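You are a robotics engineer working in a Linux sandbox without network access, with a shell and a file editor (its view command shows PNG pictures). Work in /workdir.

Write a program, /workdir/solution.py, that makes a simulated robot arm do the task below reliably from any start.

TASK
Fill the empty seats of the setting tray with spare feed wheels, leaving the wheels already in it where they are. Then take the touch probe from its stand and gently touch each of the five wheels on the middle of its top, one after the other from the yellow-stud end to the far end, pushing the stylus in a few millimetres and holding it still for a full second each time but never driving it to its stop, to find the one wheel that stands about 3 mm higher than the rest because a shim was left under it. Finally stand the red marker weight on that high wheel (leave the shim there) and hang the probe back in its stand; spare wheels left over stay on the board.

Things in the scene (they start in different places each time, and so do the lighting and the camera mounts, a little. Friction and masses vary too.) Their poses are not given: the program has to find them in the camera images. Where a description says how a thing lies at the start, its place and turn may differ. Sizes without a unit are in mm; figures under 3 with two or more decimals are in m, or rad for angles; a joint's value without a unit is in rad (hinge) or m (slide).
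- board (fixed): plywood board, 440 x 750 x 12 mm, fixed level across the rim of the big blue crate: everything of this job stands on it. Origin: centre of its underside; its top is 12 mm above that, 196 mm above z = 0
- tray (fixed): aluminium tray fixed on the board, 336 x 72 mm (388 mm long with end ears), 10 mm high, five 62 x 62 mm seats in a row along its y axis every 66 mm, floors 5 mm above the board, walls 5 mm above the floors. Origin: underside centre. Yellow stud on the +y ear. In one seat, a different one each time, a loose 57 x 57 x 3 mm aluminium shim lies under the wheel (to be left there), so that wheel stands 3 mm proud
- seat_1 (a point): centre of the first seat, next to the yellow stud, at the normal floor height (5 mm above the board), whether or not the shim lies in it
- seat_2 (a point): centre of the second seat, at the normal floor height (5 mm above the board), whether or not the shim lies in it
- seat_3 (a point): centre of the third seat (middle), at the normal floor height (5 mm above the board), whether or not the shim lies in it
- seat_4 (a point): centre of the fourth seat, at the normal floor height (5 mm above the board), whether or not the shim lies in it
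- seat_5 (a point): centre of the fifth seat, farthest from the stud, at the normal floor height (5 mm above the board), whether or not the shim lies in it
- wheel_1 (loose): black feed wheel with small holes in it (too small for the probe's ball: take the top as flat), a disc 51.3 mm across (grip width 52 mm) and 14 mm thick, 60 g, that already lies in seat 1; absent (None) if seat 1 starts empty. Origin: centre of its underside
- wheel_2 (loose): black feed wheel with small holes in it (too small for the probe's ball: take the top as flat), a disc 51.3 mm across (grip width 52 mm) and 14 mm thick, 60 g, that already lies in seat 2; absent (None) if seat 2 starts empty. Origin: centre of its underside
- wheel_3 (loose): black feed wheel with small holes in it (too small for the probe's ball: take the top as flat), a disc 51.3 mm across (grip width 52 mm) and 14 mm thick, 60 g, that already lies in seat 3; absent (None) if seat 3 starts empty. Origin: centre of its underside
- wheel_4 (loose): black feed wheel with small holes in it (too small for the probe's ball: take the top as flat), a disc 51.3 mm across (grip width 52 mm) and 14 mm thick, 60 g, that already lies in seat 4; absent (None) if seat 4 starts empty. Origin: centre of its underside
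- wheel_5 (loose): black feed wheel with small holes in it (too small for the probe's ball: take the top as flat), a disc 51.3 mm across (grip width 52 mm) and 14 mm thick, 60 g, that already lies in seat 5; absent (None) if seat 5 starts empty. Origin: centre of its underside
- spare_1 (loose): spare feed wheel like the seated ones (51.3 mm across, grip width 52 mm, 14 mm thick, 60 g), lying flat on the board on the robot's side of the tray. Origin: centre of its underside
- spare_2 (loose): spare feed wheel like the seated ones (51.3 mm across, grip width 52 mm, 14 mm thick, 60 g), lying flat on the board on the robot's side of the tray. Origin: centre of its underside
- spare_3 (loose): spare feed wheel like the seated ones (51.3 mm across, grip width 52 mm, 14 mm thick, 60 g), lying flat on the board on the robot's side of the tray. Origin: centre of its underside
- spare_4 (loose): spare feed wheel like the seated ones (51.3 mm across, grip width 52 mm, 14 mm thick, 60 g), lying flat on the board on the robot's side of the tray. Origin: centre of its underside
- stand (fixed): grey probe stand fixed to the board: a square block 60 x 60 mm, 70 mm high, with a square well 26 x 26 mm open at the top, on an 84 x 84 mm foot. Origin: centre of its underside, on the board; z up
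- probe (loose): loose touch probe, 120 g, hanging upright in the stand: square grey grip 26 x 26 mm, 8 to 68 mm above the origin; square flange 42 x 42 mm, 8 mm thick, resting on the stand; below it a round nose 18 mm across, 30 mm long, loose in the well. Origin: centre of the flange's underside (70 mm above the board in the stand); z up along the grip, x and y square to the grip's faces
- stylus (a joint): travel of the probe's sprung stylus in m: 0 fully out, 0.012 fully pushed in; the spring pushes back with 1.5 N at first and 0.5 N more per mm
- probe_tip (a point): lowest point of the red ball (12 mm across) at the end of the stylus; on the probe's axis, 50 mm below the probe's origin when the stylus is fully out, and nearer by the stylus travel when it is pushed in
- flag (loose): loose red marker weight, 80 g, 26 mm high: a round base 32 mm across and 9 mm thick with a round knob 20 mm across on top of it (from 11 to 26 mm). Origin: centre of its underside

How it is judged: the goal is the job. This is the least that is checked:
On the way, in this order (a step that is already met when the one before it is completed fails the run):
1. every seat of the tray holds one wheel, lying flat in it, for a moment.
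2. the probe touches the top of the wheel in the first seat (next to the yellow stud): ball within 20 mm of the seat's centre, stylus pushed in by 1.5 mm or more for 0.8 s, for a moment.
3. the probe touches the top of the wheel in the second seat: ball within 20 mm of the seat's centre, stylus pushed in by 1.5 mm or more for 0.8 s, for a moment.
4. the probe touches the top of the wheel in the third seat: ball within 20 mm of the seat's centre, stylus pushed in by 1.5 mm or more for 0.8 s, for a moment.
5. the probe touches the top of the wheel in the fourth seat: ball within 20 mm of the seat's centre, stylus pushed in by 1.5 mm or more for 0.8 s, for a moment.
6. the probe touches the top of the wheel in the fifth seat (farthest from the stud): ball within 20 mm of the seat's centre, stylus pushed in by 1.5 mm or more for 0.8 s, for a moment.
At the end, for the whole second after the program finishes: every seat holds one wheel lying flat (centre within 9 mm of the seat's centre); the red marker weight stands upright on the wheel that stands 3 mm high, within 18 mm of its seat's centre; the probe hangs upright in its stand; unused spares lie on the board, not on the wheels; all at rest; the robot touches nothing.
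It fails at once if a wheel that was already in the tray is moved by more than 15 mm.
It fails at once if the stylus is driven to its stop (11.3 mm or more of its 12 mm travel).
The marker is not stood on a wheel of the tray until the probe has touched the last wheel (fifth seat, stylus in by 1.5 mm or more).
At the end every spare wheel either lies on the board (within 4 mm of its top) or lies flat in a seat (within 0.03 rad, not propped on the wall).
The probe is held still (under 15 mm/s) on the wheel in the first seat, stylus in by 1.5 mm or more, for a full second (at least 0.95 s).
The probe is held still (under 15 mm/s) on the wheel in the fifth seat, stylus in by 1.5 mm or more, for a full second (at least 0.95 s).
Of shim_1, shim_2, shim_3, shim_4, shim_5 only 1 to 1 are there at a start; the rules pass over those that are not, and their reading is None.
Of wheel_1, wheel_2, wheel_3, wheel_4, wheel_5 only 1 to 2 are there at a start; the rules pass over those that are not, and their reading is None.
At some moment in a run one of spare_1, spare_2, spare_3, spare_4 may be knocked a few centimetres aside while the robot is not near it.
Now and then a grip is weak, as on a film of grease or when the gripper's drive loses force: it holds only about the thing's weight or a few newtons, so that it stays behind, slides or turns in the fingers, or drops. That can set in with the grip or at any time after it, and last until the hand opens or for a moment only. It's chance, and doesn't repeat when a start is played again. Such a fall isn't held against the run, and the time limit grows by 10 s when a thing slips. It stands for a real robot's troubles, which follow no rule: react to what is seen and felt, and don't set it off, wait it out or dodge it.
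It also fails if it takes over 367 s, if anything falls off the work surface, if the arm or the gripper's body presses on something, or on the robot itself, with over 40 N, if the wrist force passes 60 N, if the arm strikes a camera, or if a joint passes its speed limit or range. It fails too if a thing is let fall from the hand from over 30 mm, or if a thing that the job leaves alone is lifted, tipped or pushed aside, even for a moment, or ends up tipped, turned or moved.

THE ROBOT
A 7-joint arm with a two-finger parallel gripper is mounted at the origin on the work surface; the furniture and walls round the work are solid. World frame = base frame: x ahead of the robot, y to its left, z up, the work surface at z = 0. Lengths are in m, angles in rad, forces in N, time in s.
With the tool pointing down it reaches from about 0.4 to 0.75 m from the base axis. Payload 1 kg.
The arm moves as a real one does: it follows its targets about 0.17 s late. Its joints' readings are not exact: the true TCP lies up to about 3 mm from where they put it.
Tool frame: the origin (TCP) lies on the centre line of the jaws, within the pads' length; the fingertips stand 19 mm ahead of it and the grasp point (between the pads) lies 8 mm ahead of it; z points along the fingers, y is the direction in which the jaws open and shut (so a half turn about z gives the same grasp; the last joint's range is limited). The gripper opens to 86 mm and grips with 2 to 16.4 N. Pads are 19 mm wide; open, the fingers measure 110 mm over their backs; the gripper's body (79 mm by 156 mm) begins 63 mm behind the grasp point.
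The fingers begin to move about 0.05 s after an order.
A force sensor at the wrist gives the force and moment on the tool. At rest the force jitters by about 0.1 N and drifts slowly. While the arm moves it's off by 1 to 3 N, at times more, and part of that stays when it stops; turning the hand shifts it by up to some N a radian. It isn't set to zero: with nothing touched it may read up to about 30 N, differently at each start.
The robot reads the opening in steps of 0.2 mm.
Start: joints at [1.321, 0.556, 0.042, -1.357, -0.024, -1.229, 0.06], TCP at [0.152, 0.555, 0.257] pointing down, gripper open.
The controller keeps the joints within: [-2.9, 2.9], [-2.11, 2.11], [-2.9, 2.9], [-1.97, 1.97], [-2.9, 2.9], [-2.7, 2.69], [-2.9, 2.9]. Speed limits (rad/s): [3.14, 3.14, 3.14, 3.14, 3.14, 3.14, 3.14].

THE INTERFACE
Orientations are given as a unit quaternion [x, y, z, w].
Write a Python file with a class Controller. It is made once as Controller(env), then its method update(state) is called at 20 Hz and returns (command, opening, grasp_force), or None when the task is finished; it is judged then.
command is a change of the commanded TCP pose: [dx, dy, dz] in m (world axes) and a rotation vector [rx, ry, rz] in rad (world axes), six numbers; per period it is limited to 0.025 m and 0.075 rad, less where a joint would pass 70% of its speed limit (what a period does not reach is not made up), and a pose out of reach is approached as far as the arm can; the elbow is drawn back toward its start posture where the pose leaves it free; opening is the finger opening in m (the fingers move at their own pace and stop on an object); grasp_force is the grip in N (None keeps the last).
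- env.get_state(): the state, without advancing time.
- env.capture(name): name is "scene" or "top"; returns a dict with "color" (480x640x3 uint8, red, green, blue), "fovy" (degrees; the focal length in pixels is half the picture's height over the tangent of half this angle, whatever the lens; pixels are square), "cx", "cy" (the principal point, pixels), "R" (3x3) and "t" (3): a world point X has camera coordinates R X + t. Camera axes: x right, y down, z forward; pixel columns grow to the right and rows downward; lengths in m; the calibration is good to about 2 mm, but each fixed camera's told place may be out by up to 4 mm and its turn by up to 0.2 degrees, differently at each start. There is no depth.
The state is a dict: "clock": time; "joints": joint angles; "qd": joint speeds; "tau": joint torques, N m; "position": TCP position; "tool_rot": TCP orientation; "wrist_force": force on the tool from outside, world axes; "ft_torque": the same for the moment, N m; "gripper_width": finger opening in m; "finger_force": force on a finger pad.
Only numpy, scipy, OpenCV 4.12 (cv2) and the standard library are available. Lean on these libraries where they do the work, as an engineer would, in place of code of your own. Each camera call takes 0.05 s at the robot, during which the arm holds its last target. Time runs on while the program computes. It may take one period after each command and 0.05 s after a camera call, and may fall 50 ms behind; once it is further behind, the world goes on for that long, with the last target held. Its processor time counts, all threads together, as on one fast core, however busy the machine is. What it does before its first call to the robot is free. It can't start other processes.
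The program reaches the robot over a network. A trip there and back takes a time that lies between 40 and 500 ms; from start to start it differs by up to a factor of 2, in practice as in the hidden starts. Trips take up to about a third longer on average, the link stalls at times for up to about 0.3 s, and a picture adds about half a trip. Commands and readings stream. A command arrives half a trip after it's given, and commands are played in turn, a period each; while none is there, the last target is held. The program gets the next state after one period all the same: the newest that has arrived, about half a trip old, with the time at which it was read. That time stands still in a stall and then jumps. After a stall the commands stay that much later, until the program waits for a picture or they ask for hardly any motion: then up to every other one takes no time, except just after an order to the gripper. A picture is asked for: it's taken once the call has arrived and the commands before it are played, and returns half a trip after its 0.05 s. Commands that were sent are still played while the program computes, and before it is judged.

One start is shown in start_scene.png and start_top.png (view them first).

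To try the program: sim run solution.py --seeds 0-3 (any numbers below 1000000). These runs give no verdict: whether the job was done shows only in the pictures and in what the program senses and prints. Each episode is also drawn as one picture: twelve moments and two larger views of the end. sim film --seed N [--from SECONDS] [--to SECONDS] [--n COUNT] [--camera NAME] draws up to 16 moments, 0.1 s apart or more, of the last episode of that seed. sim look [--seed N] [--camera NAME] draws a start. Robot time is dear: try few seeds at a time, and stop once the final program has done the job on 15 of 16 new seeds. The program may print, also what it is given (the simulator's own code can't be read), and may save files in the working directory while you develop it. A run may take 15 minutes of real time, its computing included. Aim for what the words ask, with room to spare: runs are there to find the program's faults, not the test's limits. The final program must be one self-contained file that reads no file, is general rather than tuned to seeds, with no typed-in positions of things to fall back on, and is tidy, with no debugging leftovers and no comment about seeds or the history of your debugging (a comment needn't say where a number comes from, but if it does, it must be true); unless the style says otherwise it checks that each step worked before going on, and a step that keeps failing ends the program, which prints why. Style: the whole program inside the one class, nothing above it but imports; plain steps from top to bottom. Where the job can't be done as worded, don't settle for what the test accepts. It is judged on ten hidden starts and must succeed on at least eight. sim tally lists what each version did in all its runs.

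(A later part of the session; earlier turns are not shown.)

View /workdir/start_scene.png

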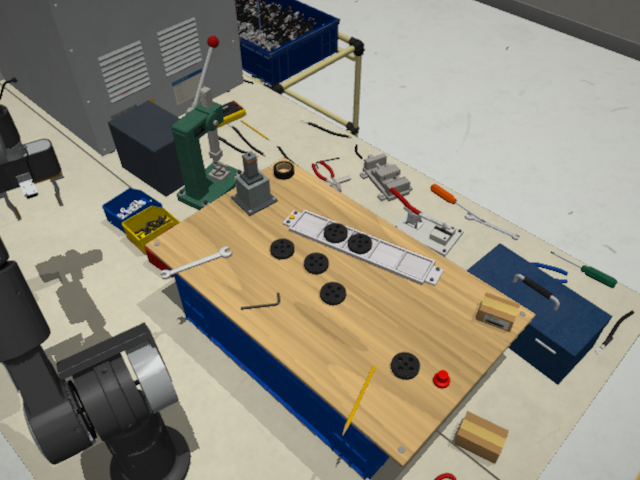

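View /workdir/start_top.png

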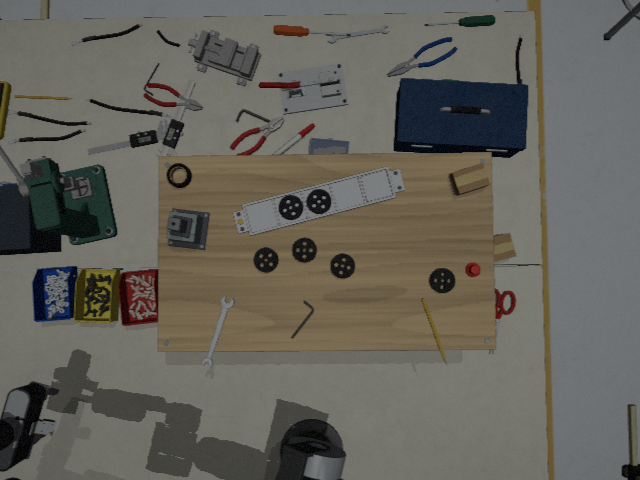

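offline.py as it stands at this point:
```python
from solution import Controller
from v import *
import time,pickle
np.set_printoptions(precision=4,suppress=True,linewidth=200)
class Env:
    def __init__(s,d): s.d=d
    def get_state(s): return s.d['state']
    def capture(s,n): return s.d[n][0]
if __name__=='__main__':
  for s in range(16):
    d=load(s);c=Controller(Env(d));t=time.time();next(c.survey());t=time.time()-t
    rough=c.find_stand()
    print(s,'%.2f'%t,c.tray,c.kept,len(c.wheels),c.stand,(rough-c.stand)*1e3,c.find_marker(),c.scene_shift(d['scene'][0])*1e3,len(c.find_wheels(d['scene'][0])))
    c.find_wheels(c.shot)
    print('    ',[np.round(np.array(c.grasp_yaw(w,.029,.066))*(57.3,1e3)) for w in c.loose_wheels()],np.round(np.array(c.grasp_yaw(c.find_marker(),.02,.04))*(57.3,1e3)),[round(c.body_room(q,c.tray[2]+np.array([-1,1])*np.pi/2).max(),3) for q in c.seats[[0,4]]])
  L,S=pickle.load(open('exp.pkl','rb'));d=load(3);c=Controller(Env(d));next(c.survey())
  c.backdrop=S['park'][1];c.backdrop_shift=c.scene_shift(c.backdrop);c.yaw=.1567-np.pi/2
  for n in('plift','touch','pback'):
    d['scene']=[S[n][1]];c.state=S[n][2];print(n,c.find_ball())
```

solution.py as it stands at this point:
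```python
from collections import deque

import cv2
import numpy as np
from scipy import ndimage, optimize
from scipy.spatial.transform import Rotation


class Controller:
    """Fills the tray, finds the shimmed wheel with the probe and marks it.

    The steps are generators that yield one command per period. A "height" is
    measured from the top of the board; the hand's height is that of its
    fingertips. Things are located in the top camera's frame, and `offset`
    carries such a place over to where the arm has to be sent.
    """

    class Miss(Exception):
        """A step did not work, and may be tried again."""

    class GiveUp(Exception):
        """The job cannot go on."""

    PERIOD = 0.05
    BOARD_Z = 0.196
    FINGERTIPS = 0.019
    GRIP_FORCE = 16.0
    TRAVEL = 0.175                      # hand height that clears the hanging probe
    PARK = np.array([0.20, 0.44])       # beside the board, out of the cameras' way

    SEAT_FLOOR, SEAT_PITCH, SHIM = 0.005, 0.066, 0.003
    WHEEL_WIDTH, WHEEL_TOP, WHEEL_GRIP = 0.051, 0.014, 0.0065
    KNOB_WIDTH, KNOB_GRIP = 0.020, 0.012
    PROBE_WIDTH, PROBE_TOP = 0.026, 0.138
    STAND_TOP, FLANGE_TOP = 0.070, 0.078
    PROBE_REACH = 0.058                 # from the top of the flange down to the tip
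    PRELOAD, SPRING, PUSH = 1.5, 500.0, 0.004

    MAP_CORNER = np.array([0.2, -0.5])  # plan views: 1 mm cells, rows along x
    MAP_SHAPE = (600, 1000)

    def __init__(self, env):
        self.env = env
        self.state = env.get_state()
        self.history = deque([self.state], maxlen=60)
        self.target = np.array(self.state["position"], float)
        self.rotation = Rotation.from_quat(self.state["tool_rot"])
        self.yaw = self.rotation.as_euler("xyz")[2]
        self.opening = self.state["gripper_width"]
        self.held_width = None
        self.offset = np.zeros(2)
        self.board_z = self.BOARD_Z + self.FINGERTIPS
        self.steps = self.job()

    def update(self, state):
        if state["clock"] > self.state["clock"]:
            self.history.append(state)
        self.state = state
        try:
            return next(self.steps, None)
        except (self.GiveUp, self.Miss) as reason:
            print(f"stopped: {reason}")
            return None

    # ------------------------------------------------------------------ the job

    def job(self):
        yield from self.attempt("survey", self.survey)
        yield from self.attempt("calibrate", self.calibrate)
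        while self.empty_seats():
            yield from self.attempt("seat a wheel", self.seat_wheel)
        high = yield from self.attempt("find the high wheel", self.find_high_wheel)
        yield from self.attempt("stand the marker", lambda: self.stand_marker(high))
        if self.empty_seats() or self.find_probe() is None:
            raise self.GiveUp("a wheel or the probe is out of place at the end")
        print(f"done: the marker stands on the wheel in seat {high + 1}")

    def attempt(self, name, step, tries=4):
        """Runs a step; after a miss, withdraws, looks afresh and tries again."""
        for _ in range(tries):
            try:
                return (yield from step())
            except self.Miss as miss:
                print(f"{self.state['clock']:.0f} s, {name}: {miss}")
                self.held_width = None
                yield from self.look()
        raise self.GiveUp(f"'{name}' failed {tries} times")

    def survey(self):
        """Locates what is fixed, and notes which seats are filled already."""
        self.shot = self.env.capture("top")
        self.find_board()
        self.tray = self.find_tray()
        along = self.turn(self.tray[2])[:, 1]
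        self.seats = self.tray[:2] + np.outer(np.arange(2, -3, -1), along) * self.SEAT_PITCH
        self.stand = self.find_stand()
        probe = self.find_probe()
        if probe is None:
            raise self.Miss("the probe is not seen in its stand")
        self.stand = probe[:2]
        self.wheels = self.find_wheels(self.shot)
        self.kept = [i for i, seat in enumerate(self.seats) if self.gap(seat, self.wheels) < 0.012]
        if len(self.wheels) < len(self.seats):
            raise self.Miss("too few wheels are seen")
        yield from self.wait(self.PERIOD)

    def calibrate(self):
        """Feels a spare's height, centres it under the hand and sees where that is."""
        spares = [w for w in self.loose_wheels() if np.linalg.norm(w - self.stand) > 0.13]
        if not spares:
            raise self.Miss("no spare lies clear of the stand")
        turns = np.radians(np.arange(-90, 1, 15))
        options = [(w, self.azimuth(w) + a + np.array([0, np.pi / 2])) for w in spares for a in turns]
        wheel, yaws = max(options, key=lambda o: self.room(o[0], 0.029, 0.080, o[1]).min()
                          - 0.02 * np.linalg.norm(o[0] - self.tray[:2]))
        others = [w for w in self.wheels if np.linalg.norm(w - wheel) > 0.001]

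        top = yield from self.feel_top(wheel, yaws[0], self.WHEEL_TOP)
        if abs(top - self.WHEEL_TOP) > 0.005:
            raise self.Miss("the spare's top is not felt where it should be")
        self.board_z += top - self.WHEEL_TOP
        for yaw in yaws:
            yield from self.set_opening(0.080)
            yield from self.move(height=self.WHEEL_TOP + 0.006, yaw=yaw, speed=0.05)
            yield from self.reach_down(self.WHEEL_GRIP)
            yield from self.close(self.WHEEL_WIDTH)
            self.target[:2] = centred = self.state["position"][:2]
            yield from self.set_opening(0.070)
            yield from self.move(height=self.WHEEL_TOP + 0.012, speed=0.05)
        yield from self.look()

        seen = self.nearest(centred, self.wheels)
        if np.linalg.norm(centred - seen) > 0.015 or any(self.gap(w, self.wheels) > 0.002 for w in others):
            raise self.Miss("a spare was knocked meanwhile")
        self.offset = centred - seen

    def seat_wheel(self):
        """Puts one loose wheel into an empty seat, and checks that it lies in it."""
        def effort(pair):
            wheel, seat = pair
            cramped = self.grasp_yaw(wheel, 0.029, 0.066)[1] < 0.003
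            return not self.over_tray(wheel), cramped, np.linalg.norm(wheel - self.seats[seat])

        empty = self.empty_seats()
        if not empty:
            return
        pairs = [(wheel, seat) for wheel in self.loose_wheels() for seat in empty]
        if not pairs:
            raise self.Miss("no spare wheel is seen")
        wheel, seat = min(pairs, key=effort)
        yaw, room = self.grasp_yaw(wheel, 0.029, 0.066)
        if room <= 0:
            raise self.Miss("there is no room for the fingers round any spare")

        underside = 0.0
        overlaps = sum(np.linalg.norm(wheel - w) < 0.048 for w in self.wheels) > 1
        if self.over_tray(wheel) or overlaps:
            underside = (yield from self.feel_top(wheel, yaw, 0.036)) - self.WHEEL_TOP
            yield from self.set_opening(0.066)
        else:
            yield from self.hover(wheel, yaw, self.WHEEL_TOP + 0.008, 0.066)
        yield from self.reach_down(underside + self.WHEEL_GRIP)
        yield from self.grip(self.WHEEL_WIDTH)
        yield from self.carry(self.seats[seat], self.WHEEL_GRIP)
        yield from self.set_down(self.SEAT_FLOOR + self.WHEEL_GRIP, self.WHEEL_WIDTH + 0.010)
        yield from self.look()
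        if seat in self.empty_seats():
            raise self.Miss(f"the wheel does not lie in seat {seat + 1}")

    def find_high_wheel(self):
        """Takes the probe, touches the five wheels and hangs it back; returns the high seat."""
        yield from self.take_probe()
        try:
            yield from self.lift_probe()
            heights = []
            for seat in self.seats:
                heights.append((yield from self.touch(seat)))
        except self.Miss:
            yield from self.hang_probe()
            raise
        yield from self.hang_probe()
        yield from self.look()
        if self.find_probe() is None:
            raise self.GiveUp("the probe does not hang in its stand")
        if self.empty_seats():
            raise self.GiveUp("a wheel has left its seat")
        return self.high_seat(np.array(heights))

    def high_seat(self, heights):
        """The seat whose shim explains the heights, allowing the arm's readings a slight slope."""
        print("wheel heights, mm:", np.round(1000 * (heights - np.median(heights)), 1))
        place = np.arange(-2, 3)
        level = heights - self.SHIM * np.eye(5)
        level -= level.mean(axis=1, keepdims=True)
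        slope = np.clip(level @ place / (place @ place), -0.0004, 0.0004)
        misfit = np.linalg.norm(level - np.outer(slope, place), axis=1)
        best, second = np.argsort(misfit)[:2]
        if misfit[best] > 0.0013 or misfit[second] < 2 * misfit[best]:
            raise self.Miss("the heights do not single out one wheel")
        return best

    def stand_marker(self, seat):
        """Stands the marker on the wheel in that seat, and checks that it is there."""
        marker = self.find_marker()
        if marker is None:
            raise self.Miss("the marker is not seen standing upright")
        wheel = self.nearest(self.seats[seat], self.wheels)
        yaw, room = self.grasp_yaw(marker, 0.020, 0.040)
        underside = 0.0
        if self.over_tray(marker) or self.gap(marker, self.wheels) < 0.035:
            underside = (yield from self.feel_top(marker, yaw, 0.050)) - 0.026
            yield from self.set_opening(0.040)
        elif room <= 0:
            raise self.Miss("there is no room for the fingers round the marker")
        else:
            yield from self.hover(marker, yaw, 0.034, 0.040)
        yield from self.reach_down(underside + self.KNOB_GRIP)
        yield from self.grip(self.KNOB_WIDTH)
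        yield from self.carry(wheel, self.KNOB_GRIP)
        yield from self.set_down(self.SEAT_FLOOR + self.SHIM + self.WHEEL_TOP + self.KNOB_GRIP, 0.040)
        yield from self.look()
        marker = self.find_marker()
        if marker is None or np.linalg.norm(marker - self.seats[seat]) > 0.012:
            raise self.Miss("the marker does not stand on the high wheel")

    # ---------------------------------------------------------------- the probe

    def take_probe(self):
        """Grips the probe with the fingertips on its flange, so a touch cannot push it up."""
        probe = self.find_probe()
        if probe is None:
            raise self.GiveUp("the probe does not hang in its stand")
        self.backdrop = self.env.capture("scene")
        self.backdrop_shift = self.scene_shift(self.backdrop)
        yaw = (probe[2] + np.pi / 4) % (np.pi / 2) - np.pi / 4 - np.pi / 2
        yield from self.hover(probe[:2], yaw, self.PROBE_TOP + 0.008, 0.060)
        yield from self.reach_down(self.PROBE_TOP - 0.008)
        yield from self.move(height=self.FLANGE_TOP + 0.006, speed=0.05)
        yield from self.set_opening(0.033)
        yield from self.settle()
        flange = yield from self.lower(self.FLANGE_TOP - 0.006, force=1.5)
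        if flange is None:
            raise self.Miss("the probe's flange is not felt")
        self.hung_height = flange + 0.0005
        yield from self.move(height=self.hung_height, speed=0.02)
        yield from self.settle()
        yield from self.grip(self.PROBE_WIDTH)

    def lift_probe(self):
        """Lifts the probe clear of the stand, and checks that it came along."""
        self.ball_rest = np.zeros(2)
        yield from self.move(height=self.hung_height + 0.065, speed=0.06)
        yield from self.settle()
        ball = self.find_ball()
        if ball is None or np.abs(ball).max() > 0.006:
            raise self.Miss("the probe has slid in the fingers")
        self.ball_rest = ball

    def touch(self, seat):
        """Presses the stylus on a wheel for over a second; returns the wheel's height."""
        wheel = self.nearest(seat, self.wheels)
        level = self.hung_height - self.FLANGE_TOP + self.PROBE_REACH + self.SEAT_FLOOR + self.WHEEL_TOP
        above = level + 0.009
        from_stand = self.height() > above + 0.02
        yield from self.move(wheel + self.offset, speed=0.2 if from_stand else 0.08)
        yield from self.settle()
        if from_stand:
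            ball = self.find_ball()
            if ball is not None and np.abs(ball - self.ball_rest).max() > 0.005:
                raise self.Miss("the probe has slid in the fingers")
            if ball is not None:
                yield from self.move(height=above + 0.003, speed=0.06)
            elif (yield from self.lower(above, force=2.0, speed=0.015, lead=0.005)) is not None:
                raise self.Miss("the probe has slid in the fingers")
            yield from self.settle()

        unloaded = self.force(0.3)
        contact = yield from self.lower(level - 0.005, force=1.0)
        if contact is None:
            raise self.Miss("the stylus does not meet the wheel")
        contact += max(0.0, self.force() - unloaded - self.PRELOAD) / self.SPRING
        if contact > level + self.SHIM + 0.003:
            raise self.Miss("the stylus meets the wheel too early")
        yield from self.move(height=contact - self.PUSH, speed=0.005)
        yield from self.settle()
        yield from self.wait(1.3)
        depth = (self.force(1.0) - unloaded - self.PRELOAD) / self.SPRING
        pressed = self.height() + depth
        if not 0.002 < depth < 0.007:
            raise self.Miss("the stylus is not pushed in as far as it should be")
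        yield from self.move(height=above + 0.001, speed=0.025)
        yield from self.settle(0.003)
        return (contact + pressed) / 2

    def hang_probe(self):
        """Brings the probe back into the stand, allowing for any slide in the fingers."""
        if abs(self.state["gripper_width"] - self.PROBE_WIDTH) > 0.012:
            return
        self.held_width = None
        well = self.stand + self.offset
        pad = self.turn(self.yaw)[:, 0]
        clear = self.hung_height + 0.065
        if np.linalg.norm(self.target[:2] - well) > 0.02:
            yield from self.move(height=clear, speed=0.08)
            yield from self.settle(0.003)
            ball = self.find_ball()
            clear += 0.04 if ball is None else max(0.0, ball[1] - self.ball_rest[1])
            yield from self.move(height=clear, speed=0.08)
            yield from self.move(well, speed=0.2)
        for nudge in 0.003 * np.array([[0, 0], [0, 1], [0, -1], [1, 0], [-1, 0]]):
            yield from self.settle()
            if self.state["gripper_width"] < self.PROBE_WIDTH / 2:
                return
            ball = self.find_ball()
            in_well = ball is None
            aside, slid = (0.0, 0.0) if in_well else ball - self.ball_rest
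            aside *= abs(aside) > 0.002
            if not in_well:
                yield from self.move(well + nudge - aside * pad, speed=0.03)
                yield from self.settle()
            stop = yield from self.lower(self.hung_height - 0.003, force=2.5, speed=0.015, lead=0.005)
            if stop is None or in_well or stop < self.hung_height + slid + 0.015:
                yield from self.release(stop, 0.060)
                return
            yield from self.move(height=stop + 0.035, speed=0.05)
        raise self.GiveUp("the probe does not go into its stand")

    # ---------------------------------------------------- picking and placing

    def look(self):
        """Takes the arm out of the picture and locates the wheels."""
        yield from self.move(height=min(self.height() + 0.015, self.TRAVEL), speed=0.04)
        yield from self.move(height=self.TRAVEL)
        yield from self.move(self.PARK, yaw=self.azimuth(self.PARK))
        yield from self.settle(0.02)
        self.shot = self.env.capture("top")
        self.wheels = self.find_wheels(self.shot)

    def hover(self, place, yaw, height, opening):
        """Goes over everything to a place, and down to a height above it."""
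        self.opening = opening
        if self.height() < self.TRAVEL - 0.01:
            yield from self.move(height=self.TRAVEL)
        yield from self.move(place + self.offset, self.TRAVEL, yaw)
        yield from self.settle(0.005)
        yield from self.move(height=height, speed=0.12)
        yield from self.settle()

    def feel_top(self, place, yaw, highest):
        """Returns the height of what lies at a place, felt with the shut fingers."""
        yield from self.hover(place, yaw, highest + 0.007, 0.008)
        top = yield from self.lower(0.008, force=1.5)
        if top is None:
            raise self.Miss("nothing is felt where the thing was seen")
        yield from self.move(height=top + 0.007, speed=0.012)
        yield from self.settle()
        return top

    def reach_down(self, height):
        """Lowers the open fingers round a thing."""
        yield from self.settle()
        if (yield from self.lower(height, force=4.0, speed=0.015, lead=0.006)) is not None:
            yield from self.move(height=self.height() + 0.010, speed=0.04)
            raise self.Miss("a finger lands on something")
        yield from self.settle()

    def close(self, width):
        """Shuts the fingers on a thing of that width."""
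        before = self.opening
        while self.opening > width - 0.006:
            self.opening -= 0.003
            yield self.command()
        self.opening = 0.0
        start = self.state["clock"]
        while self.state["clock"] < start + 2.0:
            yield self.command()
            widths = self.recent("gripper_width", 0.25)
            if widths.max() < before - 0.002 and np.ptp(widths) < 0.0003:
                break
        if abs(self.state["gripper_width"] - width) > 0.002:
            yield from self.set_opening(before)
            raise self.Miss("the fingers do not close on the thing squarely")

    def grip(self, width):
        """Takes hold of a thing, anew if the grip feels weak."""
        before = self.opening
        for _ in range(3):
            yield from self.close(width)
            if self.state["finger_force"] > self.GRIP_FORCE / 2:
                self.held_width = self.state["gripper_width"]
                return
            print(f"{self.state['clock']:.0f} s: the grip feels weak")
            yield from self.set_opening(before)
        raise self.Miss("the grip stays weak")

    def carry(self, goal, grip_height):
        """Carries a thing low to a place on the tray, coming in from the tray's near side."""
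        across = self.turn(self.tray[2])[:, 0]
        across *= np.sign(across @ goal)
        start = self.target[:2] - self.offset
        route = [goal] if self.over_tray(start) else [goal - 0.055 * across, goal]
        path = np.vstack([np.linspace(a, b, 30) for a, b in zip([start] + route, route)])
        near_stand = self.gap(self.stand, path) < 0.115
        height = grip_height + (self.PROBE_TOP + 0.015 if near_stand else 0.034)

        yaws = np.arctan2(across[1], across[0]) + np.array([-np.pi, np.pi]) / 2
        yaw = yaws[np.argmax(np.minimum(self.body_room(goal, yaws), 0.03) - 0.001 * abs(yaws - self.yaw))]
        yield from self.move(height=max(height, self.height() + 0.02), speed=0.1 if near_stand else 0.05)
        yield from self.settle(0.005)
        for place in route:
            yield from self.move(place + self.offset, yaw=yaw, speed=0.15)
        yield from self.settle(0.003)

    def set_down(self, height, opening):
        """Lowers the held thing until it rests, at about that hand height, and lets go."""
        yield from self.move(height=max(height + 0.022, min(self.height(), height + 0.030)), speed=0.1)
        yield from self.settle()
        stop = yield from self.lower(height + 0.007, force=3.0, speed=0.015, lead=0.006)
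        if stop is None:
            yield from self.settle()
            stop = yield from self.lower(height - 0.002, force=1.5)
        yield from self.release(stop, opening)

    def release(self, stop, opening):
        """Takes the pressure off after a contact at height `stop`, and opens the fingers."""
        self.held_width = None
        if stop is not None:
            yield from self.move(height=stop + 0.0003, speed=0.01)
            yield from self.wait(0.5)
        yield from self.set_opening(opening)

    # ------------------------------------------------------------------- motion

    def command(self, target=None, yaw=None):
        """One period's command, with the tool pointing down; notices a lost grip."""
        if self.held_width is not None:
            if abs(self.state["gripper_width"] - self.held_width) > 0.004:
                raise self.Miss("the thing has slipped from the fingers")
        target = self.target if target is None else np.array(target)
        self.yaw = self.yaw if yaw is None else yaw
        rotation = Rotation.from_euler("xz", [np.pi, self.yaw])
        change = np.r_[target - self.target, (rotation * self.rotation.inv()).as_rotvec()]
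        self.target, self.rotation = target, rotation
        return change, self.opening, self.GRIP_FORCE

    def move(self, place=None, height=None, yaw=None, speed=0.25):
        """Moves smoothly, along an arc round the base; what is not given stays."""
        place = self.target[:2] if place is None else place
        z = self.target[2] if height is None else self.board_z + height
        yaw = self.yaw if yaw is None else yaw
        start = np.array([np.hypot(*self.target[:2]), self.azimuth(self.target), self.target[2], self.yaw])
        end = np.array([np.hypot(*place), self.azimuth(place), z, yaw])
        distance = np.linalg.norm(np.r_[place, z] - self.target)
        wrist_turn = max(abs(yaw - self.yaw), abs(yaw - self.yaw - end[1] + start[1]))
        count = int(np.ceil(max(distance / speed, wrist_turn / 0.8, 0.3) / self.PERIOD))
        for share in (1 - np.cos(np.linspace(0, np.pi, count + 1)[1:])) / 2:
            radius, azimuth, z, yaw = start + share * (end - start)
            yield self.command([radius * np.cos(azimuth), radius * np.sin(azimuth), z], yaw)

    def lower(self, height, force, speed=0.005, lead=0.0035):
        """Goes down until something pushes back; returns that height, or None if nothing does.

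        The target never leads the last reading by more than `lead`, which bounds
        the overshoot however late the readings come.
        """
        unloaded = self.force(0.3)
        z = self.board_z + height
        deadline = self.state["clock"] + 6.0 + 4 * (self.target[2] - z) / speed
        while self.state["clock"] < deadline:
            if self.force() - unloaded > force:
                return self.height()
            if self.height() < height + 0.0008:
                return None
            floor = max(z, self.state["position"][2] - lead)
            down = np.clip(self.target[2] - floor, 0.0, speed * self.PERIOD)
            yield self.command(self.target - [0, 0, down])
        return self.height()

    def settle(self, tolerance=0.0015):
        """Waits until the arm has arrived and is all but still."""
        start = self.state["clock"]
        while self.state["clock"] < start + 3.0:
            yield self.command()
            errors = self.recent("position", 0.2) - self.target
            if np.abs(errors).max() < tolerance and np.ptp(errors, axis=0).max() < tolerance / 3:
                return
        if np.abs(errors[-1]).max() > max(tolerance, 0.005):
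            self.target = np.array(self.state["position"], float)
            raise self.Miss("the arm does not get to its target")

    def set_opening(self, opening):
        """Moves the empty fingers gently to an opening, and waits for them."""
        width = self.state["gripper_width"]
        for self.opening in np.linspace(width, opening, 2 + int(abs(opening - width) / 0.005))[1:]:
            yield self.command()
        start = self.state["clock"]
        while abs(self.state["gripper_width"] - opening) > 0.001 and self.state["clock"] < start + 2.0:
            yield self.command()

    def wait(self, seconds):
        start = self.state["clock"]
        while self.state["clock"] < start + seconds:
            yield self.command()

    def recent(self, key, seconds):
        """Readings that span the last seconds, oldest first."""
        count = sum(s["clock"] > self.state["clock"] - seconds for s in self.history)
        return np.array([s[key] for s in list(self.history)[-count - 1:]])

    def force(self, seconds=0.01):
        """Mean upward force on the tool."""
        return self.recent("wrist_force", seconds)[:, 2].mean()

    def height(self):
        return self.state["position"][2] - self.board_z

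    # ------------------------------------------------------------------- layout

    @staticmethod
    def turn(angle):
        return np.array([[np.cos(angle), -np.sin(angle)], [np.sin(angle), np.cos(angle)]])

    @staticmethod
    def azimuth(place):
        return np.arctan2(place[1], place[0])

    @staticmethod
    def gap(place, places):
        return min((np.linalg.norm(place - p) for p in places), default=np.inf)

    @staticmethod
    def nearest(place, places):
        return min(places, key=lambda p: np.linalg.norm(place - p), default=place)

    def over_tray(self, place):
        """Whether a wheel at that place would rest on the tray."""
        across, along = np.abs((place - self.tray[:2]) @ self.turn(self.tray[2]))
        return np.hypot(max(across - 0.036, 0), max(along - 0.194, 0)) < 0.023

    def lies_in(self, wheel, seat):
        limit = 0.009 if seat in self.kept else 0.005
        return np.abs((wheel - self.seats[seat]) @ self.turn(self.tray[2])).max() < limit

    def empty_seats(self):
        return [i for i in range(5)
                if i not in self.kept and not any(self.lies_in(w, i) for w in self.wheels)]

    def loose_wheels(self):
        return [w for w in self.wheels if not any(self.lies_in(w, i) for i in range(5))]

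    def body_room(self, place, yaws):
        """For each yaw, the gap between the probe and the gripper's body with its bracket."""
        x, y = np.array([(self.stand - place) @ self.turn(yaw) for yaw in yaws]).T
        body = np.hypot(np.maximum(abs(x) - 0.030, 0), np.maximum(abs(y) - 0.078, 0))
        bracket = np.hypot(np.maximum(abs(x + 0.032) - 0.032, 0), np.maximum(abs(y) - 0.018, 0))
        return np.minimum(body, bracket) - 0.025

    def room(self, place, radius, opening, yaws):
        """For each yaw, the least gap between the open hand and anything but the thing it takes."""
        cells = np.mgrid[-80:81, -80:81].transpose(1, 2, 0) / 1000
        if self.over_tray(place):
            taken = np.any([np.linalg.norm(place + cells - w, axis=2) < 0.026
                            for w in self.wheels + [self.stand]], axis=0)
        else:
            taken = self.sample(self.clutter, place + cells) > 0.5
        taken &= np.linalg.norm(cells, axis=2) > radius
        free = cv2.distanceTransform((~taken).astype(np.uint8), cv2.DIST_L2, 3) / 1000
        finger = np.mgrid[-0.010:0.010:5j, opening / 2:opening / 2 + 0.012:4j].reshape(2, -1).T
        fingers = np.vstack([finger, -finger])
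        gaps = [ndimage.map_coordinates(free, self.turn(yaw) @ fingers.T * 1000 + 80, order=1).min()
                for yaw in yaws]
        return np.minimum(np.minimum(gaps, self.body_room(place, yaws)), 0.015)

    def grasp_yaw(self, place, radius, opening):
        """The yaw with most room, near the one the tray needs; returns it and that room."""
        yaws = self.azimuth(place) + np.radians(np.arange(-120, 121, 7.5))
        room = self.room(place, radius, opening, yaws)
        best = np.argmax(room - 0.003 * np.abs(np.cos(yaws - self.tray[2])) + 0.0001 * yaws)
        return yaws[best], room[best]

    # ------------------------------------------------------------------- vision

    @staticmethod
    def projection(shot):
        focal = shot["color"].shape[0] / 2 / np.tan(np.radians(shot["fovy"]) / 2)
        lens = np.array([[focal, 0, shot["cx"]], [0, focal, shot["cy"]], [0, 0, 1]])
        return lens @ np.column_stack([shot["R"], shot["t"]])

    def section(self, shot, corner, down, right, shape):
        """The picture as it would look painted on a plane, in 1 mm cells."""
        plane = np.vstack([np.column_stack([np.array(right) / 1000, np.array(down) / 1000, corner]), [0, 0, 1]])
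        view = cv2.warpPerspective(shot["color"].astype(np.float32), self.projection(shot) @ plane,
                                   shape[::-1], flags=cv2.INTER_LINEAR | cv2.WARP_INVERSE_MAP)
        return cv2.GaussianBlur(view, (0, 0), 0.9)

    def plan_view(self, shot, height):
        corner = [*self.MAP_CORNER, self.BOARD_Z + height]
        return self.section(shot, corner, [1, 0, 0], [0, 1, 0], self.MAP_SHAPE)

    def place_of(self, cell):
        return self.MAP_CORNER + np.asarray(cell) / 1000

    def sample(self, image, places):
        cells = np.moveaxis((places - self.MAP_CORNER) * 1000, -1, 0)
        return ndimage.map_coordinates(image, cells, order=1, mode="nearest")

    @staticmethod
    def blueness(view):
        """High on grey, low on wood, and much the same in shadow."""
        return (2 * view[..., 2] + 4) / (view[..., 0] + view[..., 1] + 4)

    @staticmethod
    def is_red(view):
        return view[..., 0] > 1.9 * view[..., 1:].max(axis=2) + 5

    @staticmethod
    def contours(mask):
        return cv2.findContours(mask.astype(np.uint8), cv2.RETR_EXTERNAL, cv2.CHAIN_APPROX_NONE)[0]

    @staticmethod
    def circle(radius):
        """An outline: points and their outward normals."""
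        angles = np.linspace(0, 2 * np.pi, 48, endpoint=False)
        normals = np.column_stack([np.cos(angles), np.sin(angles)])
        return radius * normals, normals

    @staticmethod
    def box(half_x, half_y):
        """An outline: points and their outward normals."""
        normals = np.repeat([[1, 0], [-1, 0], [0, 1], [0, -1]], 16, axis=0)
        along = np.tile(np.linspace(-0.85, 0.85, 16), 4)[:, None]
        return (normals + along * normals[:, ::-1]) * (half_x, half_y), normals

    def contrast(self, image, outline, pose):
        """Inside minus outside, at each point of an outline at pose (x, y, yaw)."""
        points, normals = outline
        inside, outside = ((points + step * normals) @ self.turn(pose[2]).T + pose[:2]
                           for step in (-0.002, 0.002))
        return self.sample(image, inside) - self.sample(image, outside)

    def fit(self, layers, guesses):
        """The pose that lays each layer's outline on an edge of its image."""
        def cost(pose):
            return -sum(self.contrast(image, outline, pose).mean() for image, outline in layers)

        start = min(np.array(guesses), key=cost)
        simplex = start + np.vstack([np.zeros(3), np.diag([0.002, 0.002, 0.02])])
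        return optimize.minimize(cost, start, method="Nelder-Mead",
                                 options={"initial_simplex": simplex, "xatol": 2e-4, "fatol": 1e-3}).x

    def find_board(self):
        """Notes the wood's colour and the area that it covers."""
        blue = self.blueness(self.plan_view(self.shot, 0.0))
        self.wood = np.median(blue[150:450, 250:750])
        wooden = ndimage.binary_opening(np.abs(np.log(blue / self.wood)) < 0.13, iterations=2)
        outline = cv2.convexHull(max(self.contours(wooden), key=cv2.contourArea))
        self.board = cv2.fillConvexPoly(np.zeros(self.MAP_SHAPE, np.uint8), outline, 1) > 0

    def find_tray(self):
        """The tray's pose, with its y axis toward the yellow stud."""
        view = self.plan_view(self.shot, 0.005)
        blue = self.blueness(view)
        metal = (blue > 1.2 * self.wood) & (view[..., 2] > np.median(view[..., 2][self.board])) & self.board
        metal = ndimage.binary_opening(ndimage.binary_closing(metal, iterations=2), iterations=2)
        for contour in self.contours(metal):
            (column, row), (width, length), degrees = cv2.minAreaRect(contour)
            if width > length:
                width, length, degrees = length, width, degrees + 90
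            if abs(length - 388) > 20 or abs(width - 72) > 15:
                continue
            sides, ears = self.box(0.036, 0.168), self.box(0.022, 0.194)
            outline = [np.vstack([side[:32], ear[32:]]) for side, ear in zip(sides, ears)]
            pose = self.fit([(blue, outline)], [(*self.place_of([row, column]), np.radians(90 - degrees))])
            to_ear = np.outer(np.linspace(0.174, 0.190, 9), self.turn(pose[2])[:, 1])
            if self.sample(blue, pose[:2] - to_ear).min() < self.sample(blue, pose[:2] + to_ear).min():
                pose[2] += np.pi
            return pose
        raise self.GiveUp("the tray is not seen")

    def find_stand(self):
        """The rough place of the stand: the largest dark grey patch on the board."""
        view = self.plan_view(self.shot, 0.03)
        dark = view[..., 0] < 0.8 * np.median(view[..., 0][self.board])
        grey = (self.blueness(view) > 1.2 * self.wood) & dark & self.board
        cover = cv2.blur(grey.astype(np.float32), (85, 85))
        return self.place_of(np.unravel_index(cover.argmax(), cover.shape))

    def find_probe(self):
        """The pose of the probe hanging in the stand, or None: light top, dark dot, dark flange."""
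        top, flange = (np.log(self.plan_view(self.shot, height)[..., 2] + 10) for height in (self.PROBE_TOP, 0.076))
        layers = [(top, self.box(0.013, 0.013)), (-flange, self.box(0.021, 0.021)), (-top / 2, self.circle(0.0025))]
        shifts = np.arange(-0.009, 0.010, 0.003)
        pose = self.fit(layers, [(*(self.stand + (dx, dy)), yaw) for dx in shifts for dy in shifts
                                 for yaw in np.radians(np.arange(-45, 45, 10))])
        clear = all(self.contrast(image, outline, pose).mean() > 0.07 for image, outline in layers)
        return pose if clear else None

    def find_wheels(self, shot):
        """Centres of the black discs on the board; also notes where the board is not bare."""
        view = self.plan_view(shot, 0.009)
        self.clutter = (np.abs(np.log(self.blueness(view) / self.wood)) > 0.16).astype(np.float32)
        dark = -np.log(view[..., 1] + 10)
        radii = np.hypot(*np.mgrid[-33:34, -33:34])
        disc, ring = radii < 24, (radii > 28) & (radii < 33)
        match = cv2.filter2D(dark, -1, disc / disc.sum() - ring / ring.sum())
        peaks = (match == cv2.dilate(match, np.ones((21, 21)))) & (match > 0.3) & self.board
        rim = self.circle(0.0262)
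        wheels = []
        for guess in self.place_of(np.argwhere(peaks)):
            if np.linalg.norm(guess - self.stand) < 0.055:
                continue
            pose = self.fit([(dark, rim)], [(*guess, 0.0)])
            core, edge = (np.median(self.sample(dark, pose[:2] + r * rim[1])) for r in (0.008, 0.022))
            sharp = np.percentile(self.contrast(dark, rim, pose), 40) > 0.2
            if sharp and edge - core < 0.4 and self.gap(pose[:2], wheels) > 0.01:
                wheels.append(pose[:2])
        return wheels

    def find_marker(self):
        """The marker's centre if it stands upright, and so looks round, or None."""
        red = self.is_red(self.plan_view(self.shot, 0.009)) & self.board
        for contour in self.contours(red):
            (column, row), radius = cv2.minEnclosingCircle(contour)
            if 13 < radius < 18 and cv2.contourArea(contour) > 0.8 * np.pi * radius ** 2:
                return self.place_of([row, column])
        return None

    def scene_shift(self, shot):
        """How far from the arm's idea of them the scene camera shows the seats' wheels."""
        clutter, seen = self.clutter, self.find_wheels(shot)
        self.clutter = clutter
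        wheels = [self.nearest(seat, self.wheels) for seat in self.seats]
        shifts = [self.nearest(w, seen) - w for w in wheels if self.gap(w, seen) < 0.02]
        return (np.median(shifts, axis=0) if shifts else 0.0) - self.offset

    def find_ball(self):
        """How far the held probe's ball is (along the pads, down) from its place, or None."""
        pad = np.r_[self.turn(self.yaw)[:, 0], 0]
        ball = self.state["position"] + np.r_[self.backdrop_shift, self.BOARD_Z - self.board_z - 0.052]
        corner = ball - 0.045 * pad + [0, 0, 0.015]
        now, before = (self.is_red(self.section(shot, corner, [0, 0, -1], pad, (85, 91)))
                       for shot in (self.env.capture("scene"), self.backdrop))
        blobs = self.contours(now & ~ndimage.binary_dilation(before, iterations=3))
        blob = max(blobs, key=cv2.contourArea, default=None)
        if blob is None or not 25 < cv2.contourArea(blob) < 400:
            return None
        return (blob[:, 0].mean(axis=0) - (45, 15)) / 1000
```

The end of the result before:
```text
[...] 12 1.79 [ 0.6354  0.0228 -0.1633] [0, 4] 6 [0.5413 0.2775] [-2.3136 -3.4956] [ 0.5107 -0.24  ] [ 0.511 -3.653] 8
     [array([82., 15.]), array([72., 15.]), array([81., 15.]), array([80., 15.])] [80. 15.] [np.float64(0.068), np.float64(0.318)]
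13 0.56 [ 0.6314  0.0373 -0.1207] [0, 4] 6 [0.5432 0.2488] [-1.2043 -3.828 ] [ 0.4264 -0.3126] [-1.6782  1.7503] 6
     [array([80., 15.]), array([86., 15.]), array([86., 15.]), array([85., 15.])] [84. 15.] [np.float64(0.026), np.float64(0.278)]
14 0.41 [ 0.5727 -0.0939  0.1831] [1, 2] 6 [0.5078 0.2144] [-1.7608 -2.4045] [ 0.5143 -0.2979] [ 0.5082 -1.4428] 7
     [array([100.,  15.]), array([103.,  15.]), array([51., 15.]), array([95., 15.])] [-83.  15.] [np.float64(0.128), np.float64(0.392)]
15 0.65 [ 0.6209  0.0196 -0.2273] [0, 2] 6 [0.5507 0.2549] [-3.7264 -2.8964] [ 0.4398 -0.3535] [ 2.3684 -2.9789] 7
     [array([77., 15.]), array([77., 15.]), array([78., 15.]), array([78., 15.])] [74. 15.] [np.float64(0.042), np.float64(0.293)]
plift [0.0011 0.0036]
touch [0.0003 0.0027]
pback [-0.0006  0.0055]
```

```bash
cd /workdir; cat > t.py <<'E'
from offline import *
for s in range(16):
    d=load(s);c=Controller(Env(d));next(c.survey())
    view=c.plan_view(c.shot,.009);dark=-np.log(view[...,1]+10);rim=c.circle(.0262);bl=c.blueness(view)/c.wood
    print(s,[(np.round(w,2).tolist() if s==11 else '',np.round(np.percentile(c.contrast(dark,rim,np.r_[w,0]),[15,40]),2).tolist(),round(float(np.median(c.sample(bl,w+.021*rim[1]))),2)) for w in c.wheels])
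E
python3 t.py
```

```text
0 [('', [0.86, 0.93], 1.36), ('', [0.78, 0.89], 1.37), ('', [0.82, 0.88], 1.4), ('', [0.75, 0.81], 1.37), ('', [0.9, 1.0], 1.4)]
1 [('', [0.83, 0.89], 1.36), ('', [0.88, 0.97], 1.36), ('', [0.83, 0.98], 1.35), ('', [0.73, 0.92], 1.37), ('', [0.79, 0.92], 1.42)]
2 [('', [0.62, 0.81], 1.37), ('', [0.59, 0.85], 1.37), ('', [0.55, 0.83], 1.38), ('', [0.56, 0.84], 1.36), ('', [0.6, 0.74], 1.38)]
3 [('', [0.81, 0.89], 1.4), ('', [0.76, 0.83], 1.39), ('', [0.78, 0.87], 1.4), ('', [0.82, 0.88], 1.4), ('', [0.87, 0.98], 1.42), ('', [0.97, 1.04], 1.43)]
4 [('', [0.9, 0.95], 1.29), ('', [0.9, 0.99], 1.27), ('', [0.95, 1.0], 1.29), ('', [0.88, 0.96], 1.29), ('', [0.84, 0.96], 1.29), ('', [0.84, 0.9], 1.3)]
5 [('', [0.83, 0.9], 1.3), ('', [0.87, 0.93], 1.34), ('', [0.83, 0.87], 1.31), ('', [0.73, 0.82], 1.31), ('', [0.86, 0.93], 1.33), ('', [0.82, 0.89], 1.36)]
6 [('', [0.49, 0.58], 1.1), ('', [0.54, 0.59], 1.1), ('', [0.55, 0.6], 1.09), ('', [0.5, 0.56], 1.11), ('', [0.47, 0.55], 1.23)]
7 [('', [0.87, 0.96], 1.33), ('', [0.91, 0.96], 1.36), ('', [0.89, 0.96], 1.38), ('', [0.79, 0.88], 1.36), ('', [0.83, 0.95], 1.4), ('', [0.93, 1.01], 1.36)]
8 [('', [0.85, 0.92], 1.28), ('', [0.84, 0.9], 1.28), ('', [0.78, 0.84], 1.29), ('', [0.78, 0.85], 1.29), ('', [0.69, 0.91], 1.32)]
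9 [('', [0.83, 0.9], 1.34), ('', [0.78, 0.87], 1.32), ('', [0.85, 0.94], 1.33), ('', [0.84, 0.96], 1.32), ('', [0.66, 0.83], 1.33)]
10 [('', [0.57, 0.63], 1.19), ('', [0.53, 0.57], 1.14), ('', [0.51, 0.58], 1.17), ('', [0.53, 0.61], 1.13), ('', [0.69, 0.82], 1.28), ('', [0.66, 0.74], 1.26)]
11 [([0.42, -0.15], [0.74, 0.83], 1.39), ([0.46, 0.03], [0.67, 0.84], 1.41), ([0.52, 0.11], [0.71, 0.78], 1.39), ([0.52, -0.24], [0.66, 0.75], 1.41), ([0.64, 0.27], [-0.09, 0.27], 0.98), ([0.65, 0.16], [0.58, 0.78], 1.41)]
12 [('', [0.83, 0.88], 1.41), ('', [0.87, 0.91], 1.44), ('', [0.9, 0.97], 1.39), ('', [0.89, 0.96], 1.4), ('', [0.84, 0.96], 1.44), ('', [0.85, 0.92], 1.45)]
13 [('', [0.52, 0.58], 1.13), ('', [0.5, 0.55], 1.14), ('', [0.55, 0.58], 1.14), ('', [0.5, 0.56], 1.12), ('', [0.6, 0.7], 1.23), ('', [0.5, 0.62], 1.24)]
14 [('', [0.67, 0.82], 1.36), ('', [0.61, 0.78], 1.36), ('', [0.68, 0.8], 1.37), ('', [0.54, 0.7], 1.36), ('', [0.78, 0.9], 1.38), ('', [0.81, 0.94], 1.37)]
15 [('', [0.51, 0.58], 1.1), ('', [0.51, 0.54], 1.1), ('', [0.39, 0.51], 1.1), ('', [0.48, 0.54], 1.13), ('', [0.44, 0.48], 1.23), ('', [0.28, 0.57], 1.23)]
```

```bash
cd /workdir; python3 - <<'E'
s=open('solution.py').read()
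def rep(a,b):
    global s
    assert s.count(a)==1,(s.count(a),a); s=s.replace(a,b)
rep('''            core, edge = (np.median(self.sample(dark, pose[:2] + r * rim[1])) for r in (0.008, 0.022))
            sharp = np.percentile(self.contrast(dark, rim, pose), 40) > 0.2
            if sharp and edge - core < 0.4 and self.gap(pose[:2], wheels) > 0.01:
''','''            core, edge = (self.sample(dark, pose[:2] + r * rim[1]) for r in (0.008, 0.022))
            solid = np.median(edge) - min(np.median(core), np.percentile(edge, 15)) < 0.3
            sharp = np.percentile(self.contrast(dark, rim, pose), 40) > 0.3
            if solid and sharp and self.gap(pose[:2], wheels) > 0.01:
''')
rep('''on the board; also notes where the board is not bare."""
        view = self.plan_view(shot, 0.009)
        self.clutter = (np.abs(np.log(self.blueness(view) / self.wood)) > 0.16).astype(np.float32)
        dark = -np.log(view[..., 1] + 10)
''','''on the board."""
        dark = -np.log(self.plan_view(shot, 0.009)[..., 1] + 10)
''')
rep('''        clutter, seen = self.clutter, self.find_wheels(shot)
        self.clutter = clutter
''','''        seen = self.find_wheels(shot)
''')
rep('''        self.shot = self.env.capture("top")
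        self.wheels = self.find_wheels(self.shot)

''','''        self.shot = self.env.capture("top")
        self.find_loose_things()

''')
rep('''        self.wheels = self.find_wheels(self.shot)
        self.kept''','''        self.find_loose_things()
        self.kept''')
rep('''    def find_wheels(self, shot):''','''    def find_loose_things(self):
        """Notes the wheels, and wherever else the board is not bare."""
        self.wheels = self.find_wheels(self.shot)
        view = self.plan_view(self.shot, 0.009)
        dark = view[..., 1] < 0.5 * np.median(view[..., 1][self.board])
        self.clutter = (dark | (np.abs(np.log(self.blueness(view) / self.wood)) > 0.16)).astype(np.float32)

    def find_wheels(self, shot):''')
rep('''        yaw = (probe[2] + np.pi / 4) % (np.pi / 2) - np.pi / 4 - np.pi / 2
''','''        yaws = [probe[2] + quarter * np.pi / 2 for quarter in range(-3, 3)]
        yaw = min((y for y in yaws if abs(y - self.azimuth(probe)) < 2.6), key=lambda y: abs(y + np.pi / 2))
''')
rep("- 0.052]","- 0.055]")
rep('''        now, before = (self.is_red(self.section(shot, corner, [0, 0, -1], pad, (85, 91)))
                       for shot in (self.env.capture("scene"), self.backdrop))
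        blobs = self.contours(now & ~ndimage.binary_dilation(before, iterations=3))
        blob = max(blobs, key=cv2.contourArea, default=None)
        if blob is None or not 25 < cv2.contourArea(blob) < 400:
            return None
        return (blob[:, 0].mean(axis=0) - (45, 15)) / 1000
''','''        now, before = (self.section(shot, corner, [0, 0, -1], pad, (85, 91))
                       for shot in (self.env.capture("scene"), self.backdrop))
        red = self.is_red(now) & ~ndimage.binary_dilation(self.is_red(before), iterations=3)
        if not 20 < red.sum() < 400:
            return None
        row, column = ndimage.center_of_mass(red * (now[..., 0] - now[..., 1]))
        return np.array([column - 45, row - 15]) / 1000
''')
rep("np.abs(ball).max() > 0.006","np.abs(ball).max() > 0.007")
rep("aside *= abs(aside) > 0.002","aside *= abs(aside) > 0.003")
open('solution.py','w').write(s)
E
python3 offline.py | grep -v "^  " | cut -c1-70
cat > wrap.txt <<'E'


import pickle, hashlib
Base = Controller
class Controller(Base):
    def __init__(s, env):
        s.log=[]; s.shots=[]; s.name=None
        class E:
            def get_state(_): return env.get_state()
            def capture(_, n):
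                c=env.capture(n); s.shots.append((n,c,s.state))
                if s.name is None:
                    s.name='logs/%s.pkl'%hashlib.md5(c['t'].tobytes()).hexdigest()[:6]; print(s.name)
                return c
        super().__init__(E())
        s.weak=False
    def update(s, st):
        c=super().update(st)
        g=s.steps; tags=[]
        while g is not None and hasattr(g,'gi_yieldfrom'): tags.append(g.__name__); g=g.gi_yieldfrom
        tags=[t for t in tags if t not in('job','attempt','move','settle','wait','set_opening')]
        s.log.append(dict(st,cmd=s.target.copy(),tag=tags[-1] if tags else '',open=s.opening))
        w=s.held_width is not None and st['finger_force']<8
        if w!=s.weak: print('  dbg %.1f weak'%st['clock'],w,tags,round(st['finger_force'],2),st['gripper_width']); s.weak=w
        if c is None: pickle.dump((s.log,s.shots),open(s.name,'wb'))
        elif len(s.log)%100==0 and s.log[-1]['tag']!='lower': pickle.dump((s.log[-100:],),open(s.name+'.part','ab'))
        return c
    def p(s,*a): print('  dbg %.1f'%s.state['clock'],*[np.round(np.array(x)*1000,1).tolist() if not isinstance(x,str) and x is not None else x for x in a])
    def calibrate(s):
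        yield from super().calibrate(); s.p('offset',s.offset,'dz',s.board_z-.215)
    def seat_wheel(s):
        e=s.empty_seats()
        yield from super().seat_wheel()
        s.p('seated',[(s.nearest(s.seats[i],s.wheels)-s.seats[i])@s.turn(s.tray[2]) for i in e if i not in s.empty_seats()],'n',len(s.wheels)/1000)
    def release(s,stop,o):
        s.p('release',stop); yield from super().release(stop,o)
    def find_ball(s):
        b=super().find_ball(); s.p('ball',b); return b
    def find_probe(s):
        b=super().find_probe(); s.p('probe',b); return b
    def lift_probe(s):
        s.p('hung',s.hung_height); yield from super().lift_probe()
    def stand_marker(s,seat):
        yield from super().stand_marker(seat); s.p('marker',s.find_marker()-s.seats[seat])
E
mkdir -p logs; cat solution.py wrap.txt > dev.py; time sim run dev.py --seeds 0-1
```

```text
0 0.65 [ 0.6017 -0.1248 -0.2438] [2] 5 [ 0.4062 -0.3456] [0.7899 2.625
1 0.63 [0.5936 0.0581 0.2228] [1] 5 [ 0.4889 -0.3147] [-0.9261  3.7085
2 0.61 [ 0.6171 -0.0497 -0.204 ] [0] 5 [0.5602 0.1969] [-4.1595 -4.854
3 0.57 [0.597  0.0013 0.042 ] [1, 3] 6 [ 0.3975 -0.3528] [0.4693 2.835
4 0.52 [ 0.5729  0.0042 -0.2128] [0, 2] 6 [ 0.4521 -0.3264] [-1.1199  
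5 0.49 [ 0.6414  0.0099 -0.1096] [1, 2] 6 [ 0.4255 -0.3449] [-0.4871  
6 0.51 [ 0.6376 -0.084  -0.0606] [1] 5 [ 0.5386 -0.3418] [-2.5975  2.7
7 0.67 [ 0.6175 -0.0178 -0.1359] [2, 4] 6 [0.531  0.2241] [-1.9781 -3.
8 0.53 [ 0.6062 -0.0924  0.1428] [4] 5 [0.4854 0.2645] [-1.432  -3.501
9 0.57 [ 0.6251 -0.0937  0.137 ] [2] 5 [ 0.417 -0.34 ] [0.0018 3.9994]
10 0.43 [ 0.601  -0.0757 -0.1774] [3, 4] 6 [0.514  0.2818] [-2.9998 -2
11 0.48 [ 0.6195  0.0289 -0.2365] [0] 5 [ 0.5192 -0.3446] [-3.1509  2.
12 0.52 [ 0.6354  0.0228 -0.1633] [0, 4] 6 [0.5413 0.2775] [-2.3136 -3
13 0.59 [ 0.6314  0.0373 -0.1207] [0, 4] 6 [0.5432 0.2488] [-1.2043 -3
14 0.40 [ 0.5727 -0.0939  0.1831] [1, 2] 6 [0.5078 0.2144] [-1.7608 -2
15 0.45 [ 0.6209  0.0196 -0.2273] [0, 2] 6 [0.5507 0.2549] [-3.7264 -2
plift [0.0009 0.0011]
touch [ 0.     -0.0003]
pback [-0.0007  0.0027]
seed 0: ran (262.33 s, 2.83 s of it while the program computed)
  peaks (forces smoothed over 0.04 s; joint_speed as a share of its limit): {'wrist_N': 10.59, 'joint_speed': 0.41}
  printed:
    logs/67fb87.pkl
      dbg 0.0 probe [406.2, -345.6, -85.5]
      dbg 31.4 offset [-4.6, -0.7] dz -0.5
    41 s: the grip feels weak
      dbg 50.6 release 11.2
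      dbg 56.3 seated [[0.9, -0.6]] n 5.0
    65 s, seat a wheel: the thing has slipped from the fingers
      dbg 86.3 release 11.6
      dbg 91.6 seated [[0.8, -0.1]] n 5.0
      dbg 108.9 release 11.8
      dbg 114.8 seated [[0.4, -1.0]] n 5.0
      dbg 132.0 release 14.8
      dbg 137.4 seated [[1.6, -0.7]] n 5.0
      dbg 137.4 probe [406.4, -345.8, -94.6]
      dbg 151.1 hung 78.4
      dbg 152.4 weak True ['find_high_wheel', 'lift_probe', 'lift_probe'] 0.66 0.022293999999999998
    152 s, find the high wheel: the thing has slipped from the fingers
      dbg 152.5 weak False ['look'] 0.0 0.008007
      dbg 157.1 probe [405.7, -344.6, -90.4]
      dbg 170.4 hung 78.3
      dbg 172.2 ball [-0.6, -2.0]
      dbg 175.8 ball [-0.8, -5.4]
      dbg 217.1 ball [-0.4, -4.2]
      dbg 219.7 ball [-0.2, -1.9]
      dbg 228.7 release 77.9
      dbg 235.0 probe [403.9, -346.1, -112.1]
    wheel heights, mm: [-0.   3.  -0.1  0.   0.3]
      dbg 254.5 release 34.0
      dbg 260.0 marker [1.3, -2.8]
      dbg 260.0 probe [403.9, -346.1, -111.8]
    done: the marker stands on the wheel in seat 2
seed 1: ran (275.05 s, 2.53 s of it while the program computed)
  peaks (forces smoothed over 0.04 s; joint_speed as a share of its limit): {'wrist_N': 12.73, 'joint_speed': 0.4}
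  printed:
    logs/ea8901.pkl
      dbg 0.0 probe [488.9, -314.7, -102.5]
      dbg 31.0 offset [0.8, -5.6] dz -0.5
      dbg 48.4 release 14.8
    54 s, seat a wheel: the wheel does not lie in seat 5
      dbg 80.6 release 14.8
      dbg 86.4 seated [[-0.3, -2.1]] n 5.0
      dbg 103.1 release 11.8
      dbg 108.0 seated [[0.0, 0.9]] n 5.0
      dbg 125.6 release 11.7
      dbg 130.8 seated [[0.4, -0.2]] n 5.0
      dbg 153.5 release 11.5
      dbg 158.9 seated [[-0.1, -0.2]] n 5.0
      dbg 158.9 probe [488.8, -314.6, -103.1]
      dbg 173.4 hung 78.4
      dbg 175.3 ball [-0.2, -2.1]
      dbg 179.4 ball [-2.0, -3.4]
      dbg 223.7 ball [-0.8, -3.6]
      dbg 227.2 ball [-0.6, -2.6]
      dbg 236.8 release 77.9
      dbg 243.2 probe [486.7, -315.3, -107.0]
    wheel heights, mm: [-0.4  0.   0.  -0.   2.9]
    253 s: the grip feels weak
      dbg 266.3 release 34.3
      dbg 272.1 marker [0.1, -3.8]
      dbg 272.1 probe [486.5, -315.3, -109.9]
    done: the marker stands on the wheel in seat 5
seed 0 drawn, picture: /workdir/pics/film_22_0.png
seed 1 drawn, picture: /workdir/pics/film_22_1.png
2 run

real	6m13.975s
user	0m0.033s
sys	0m0.007s
```

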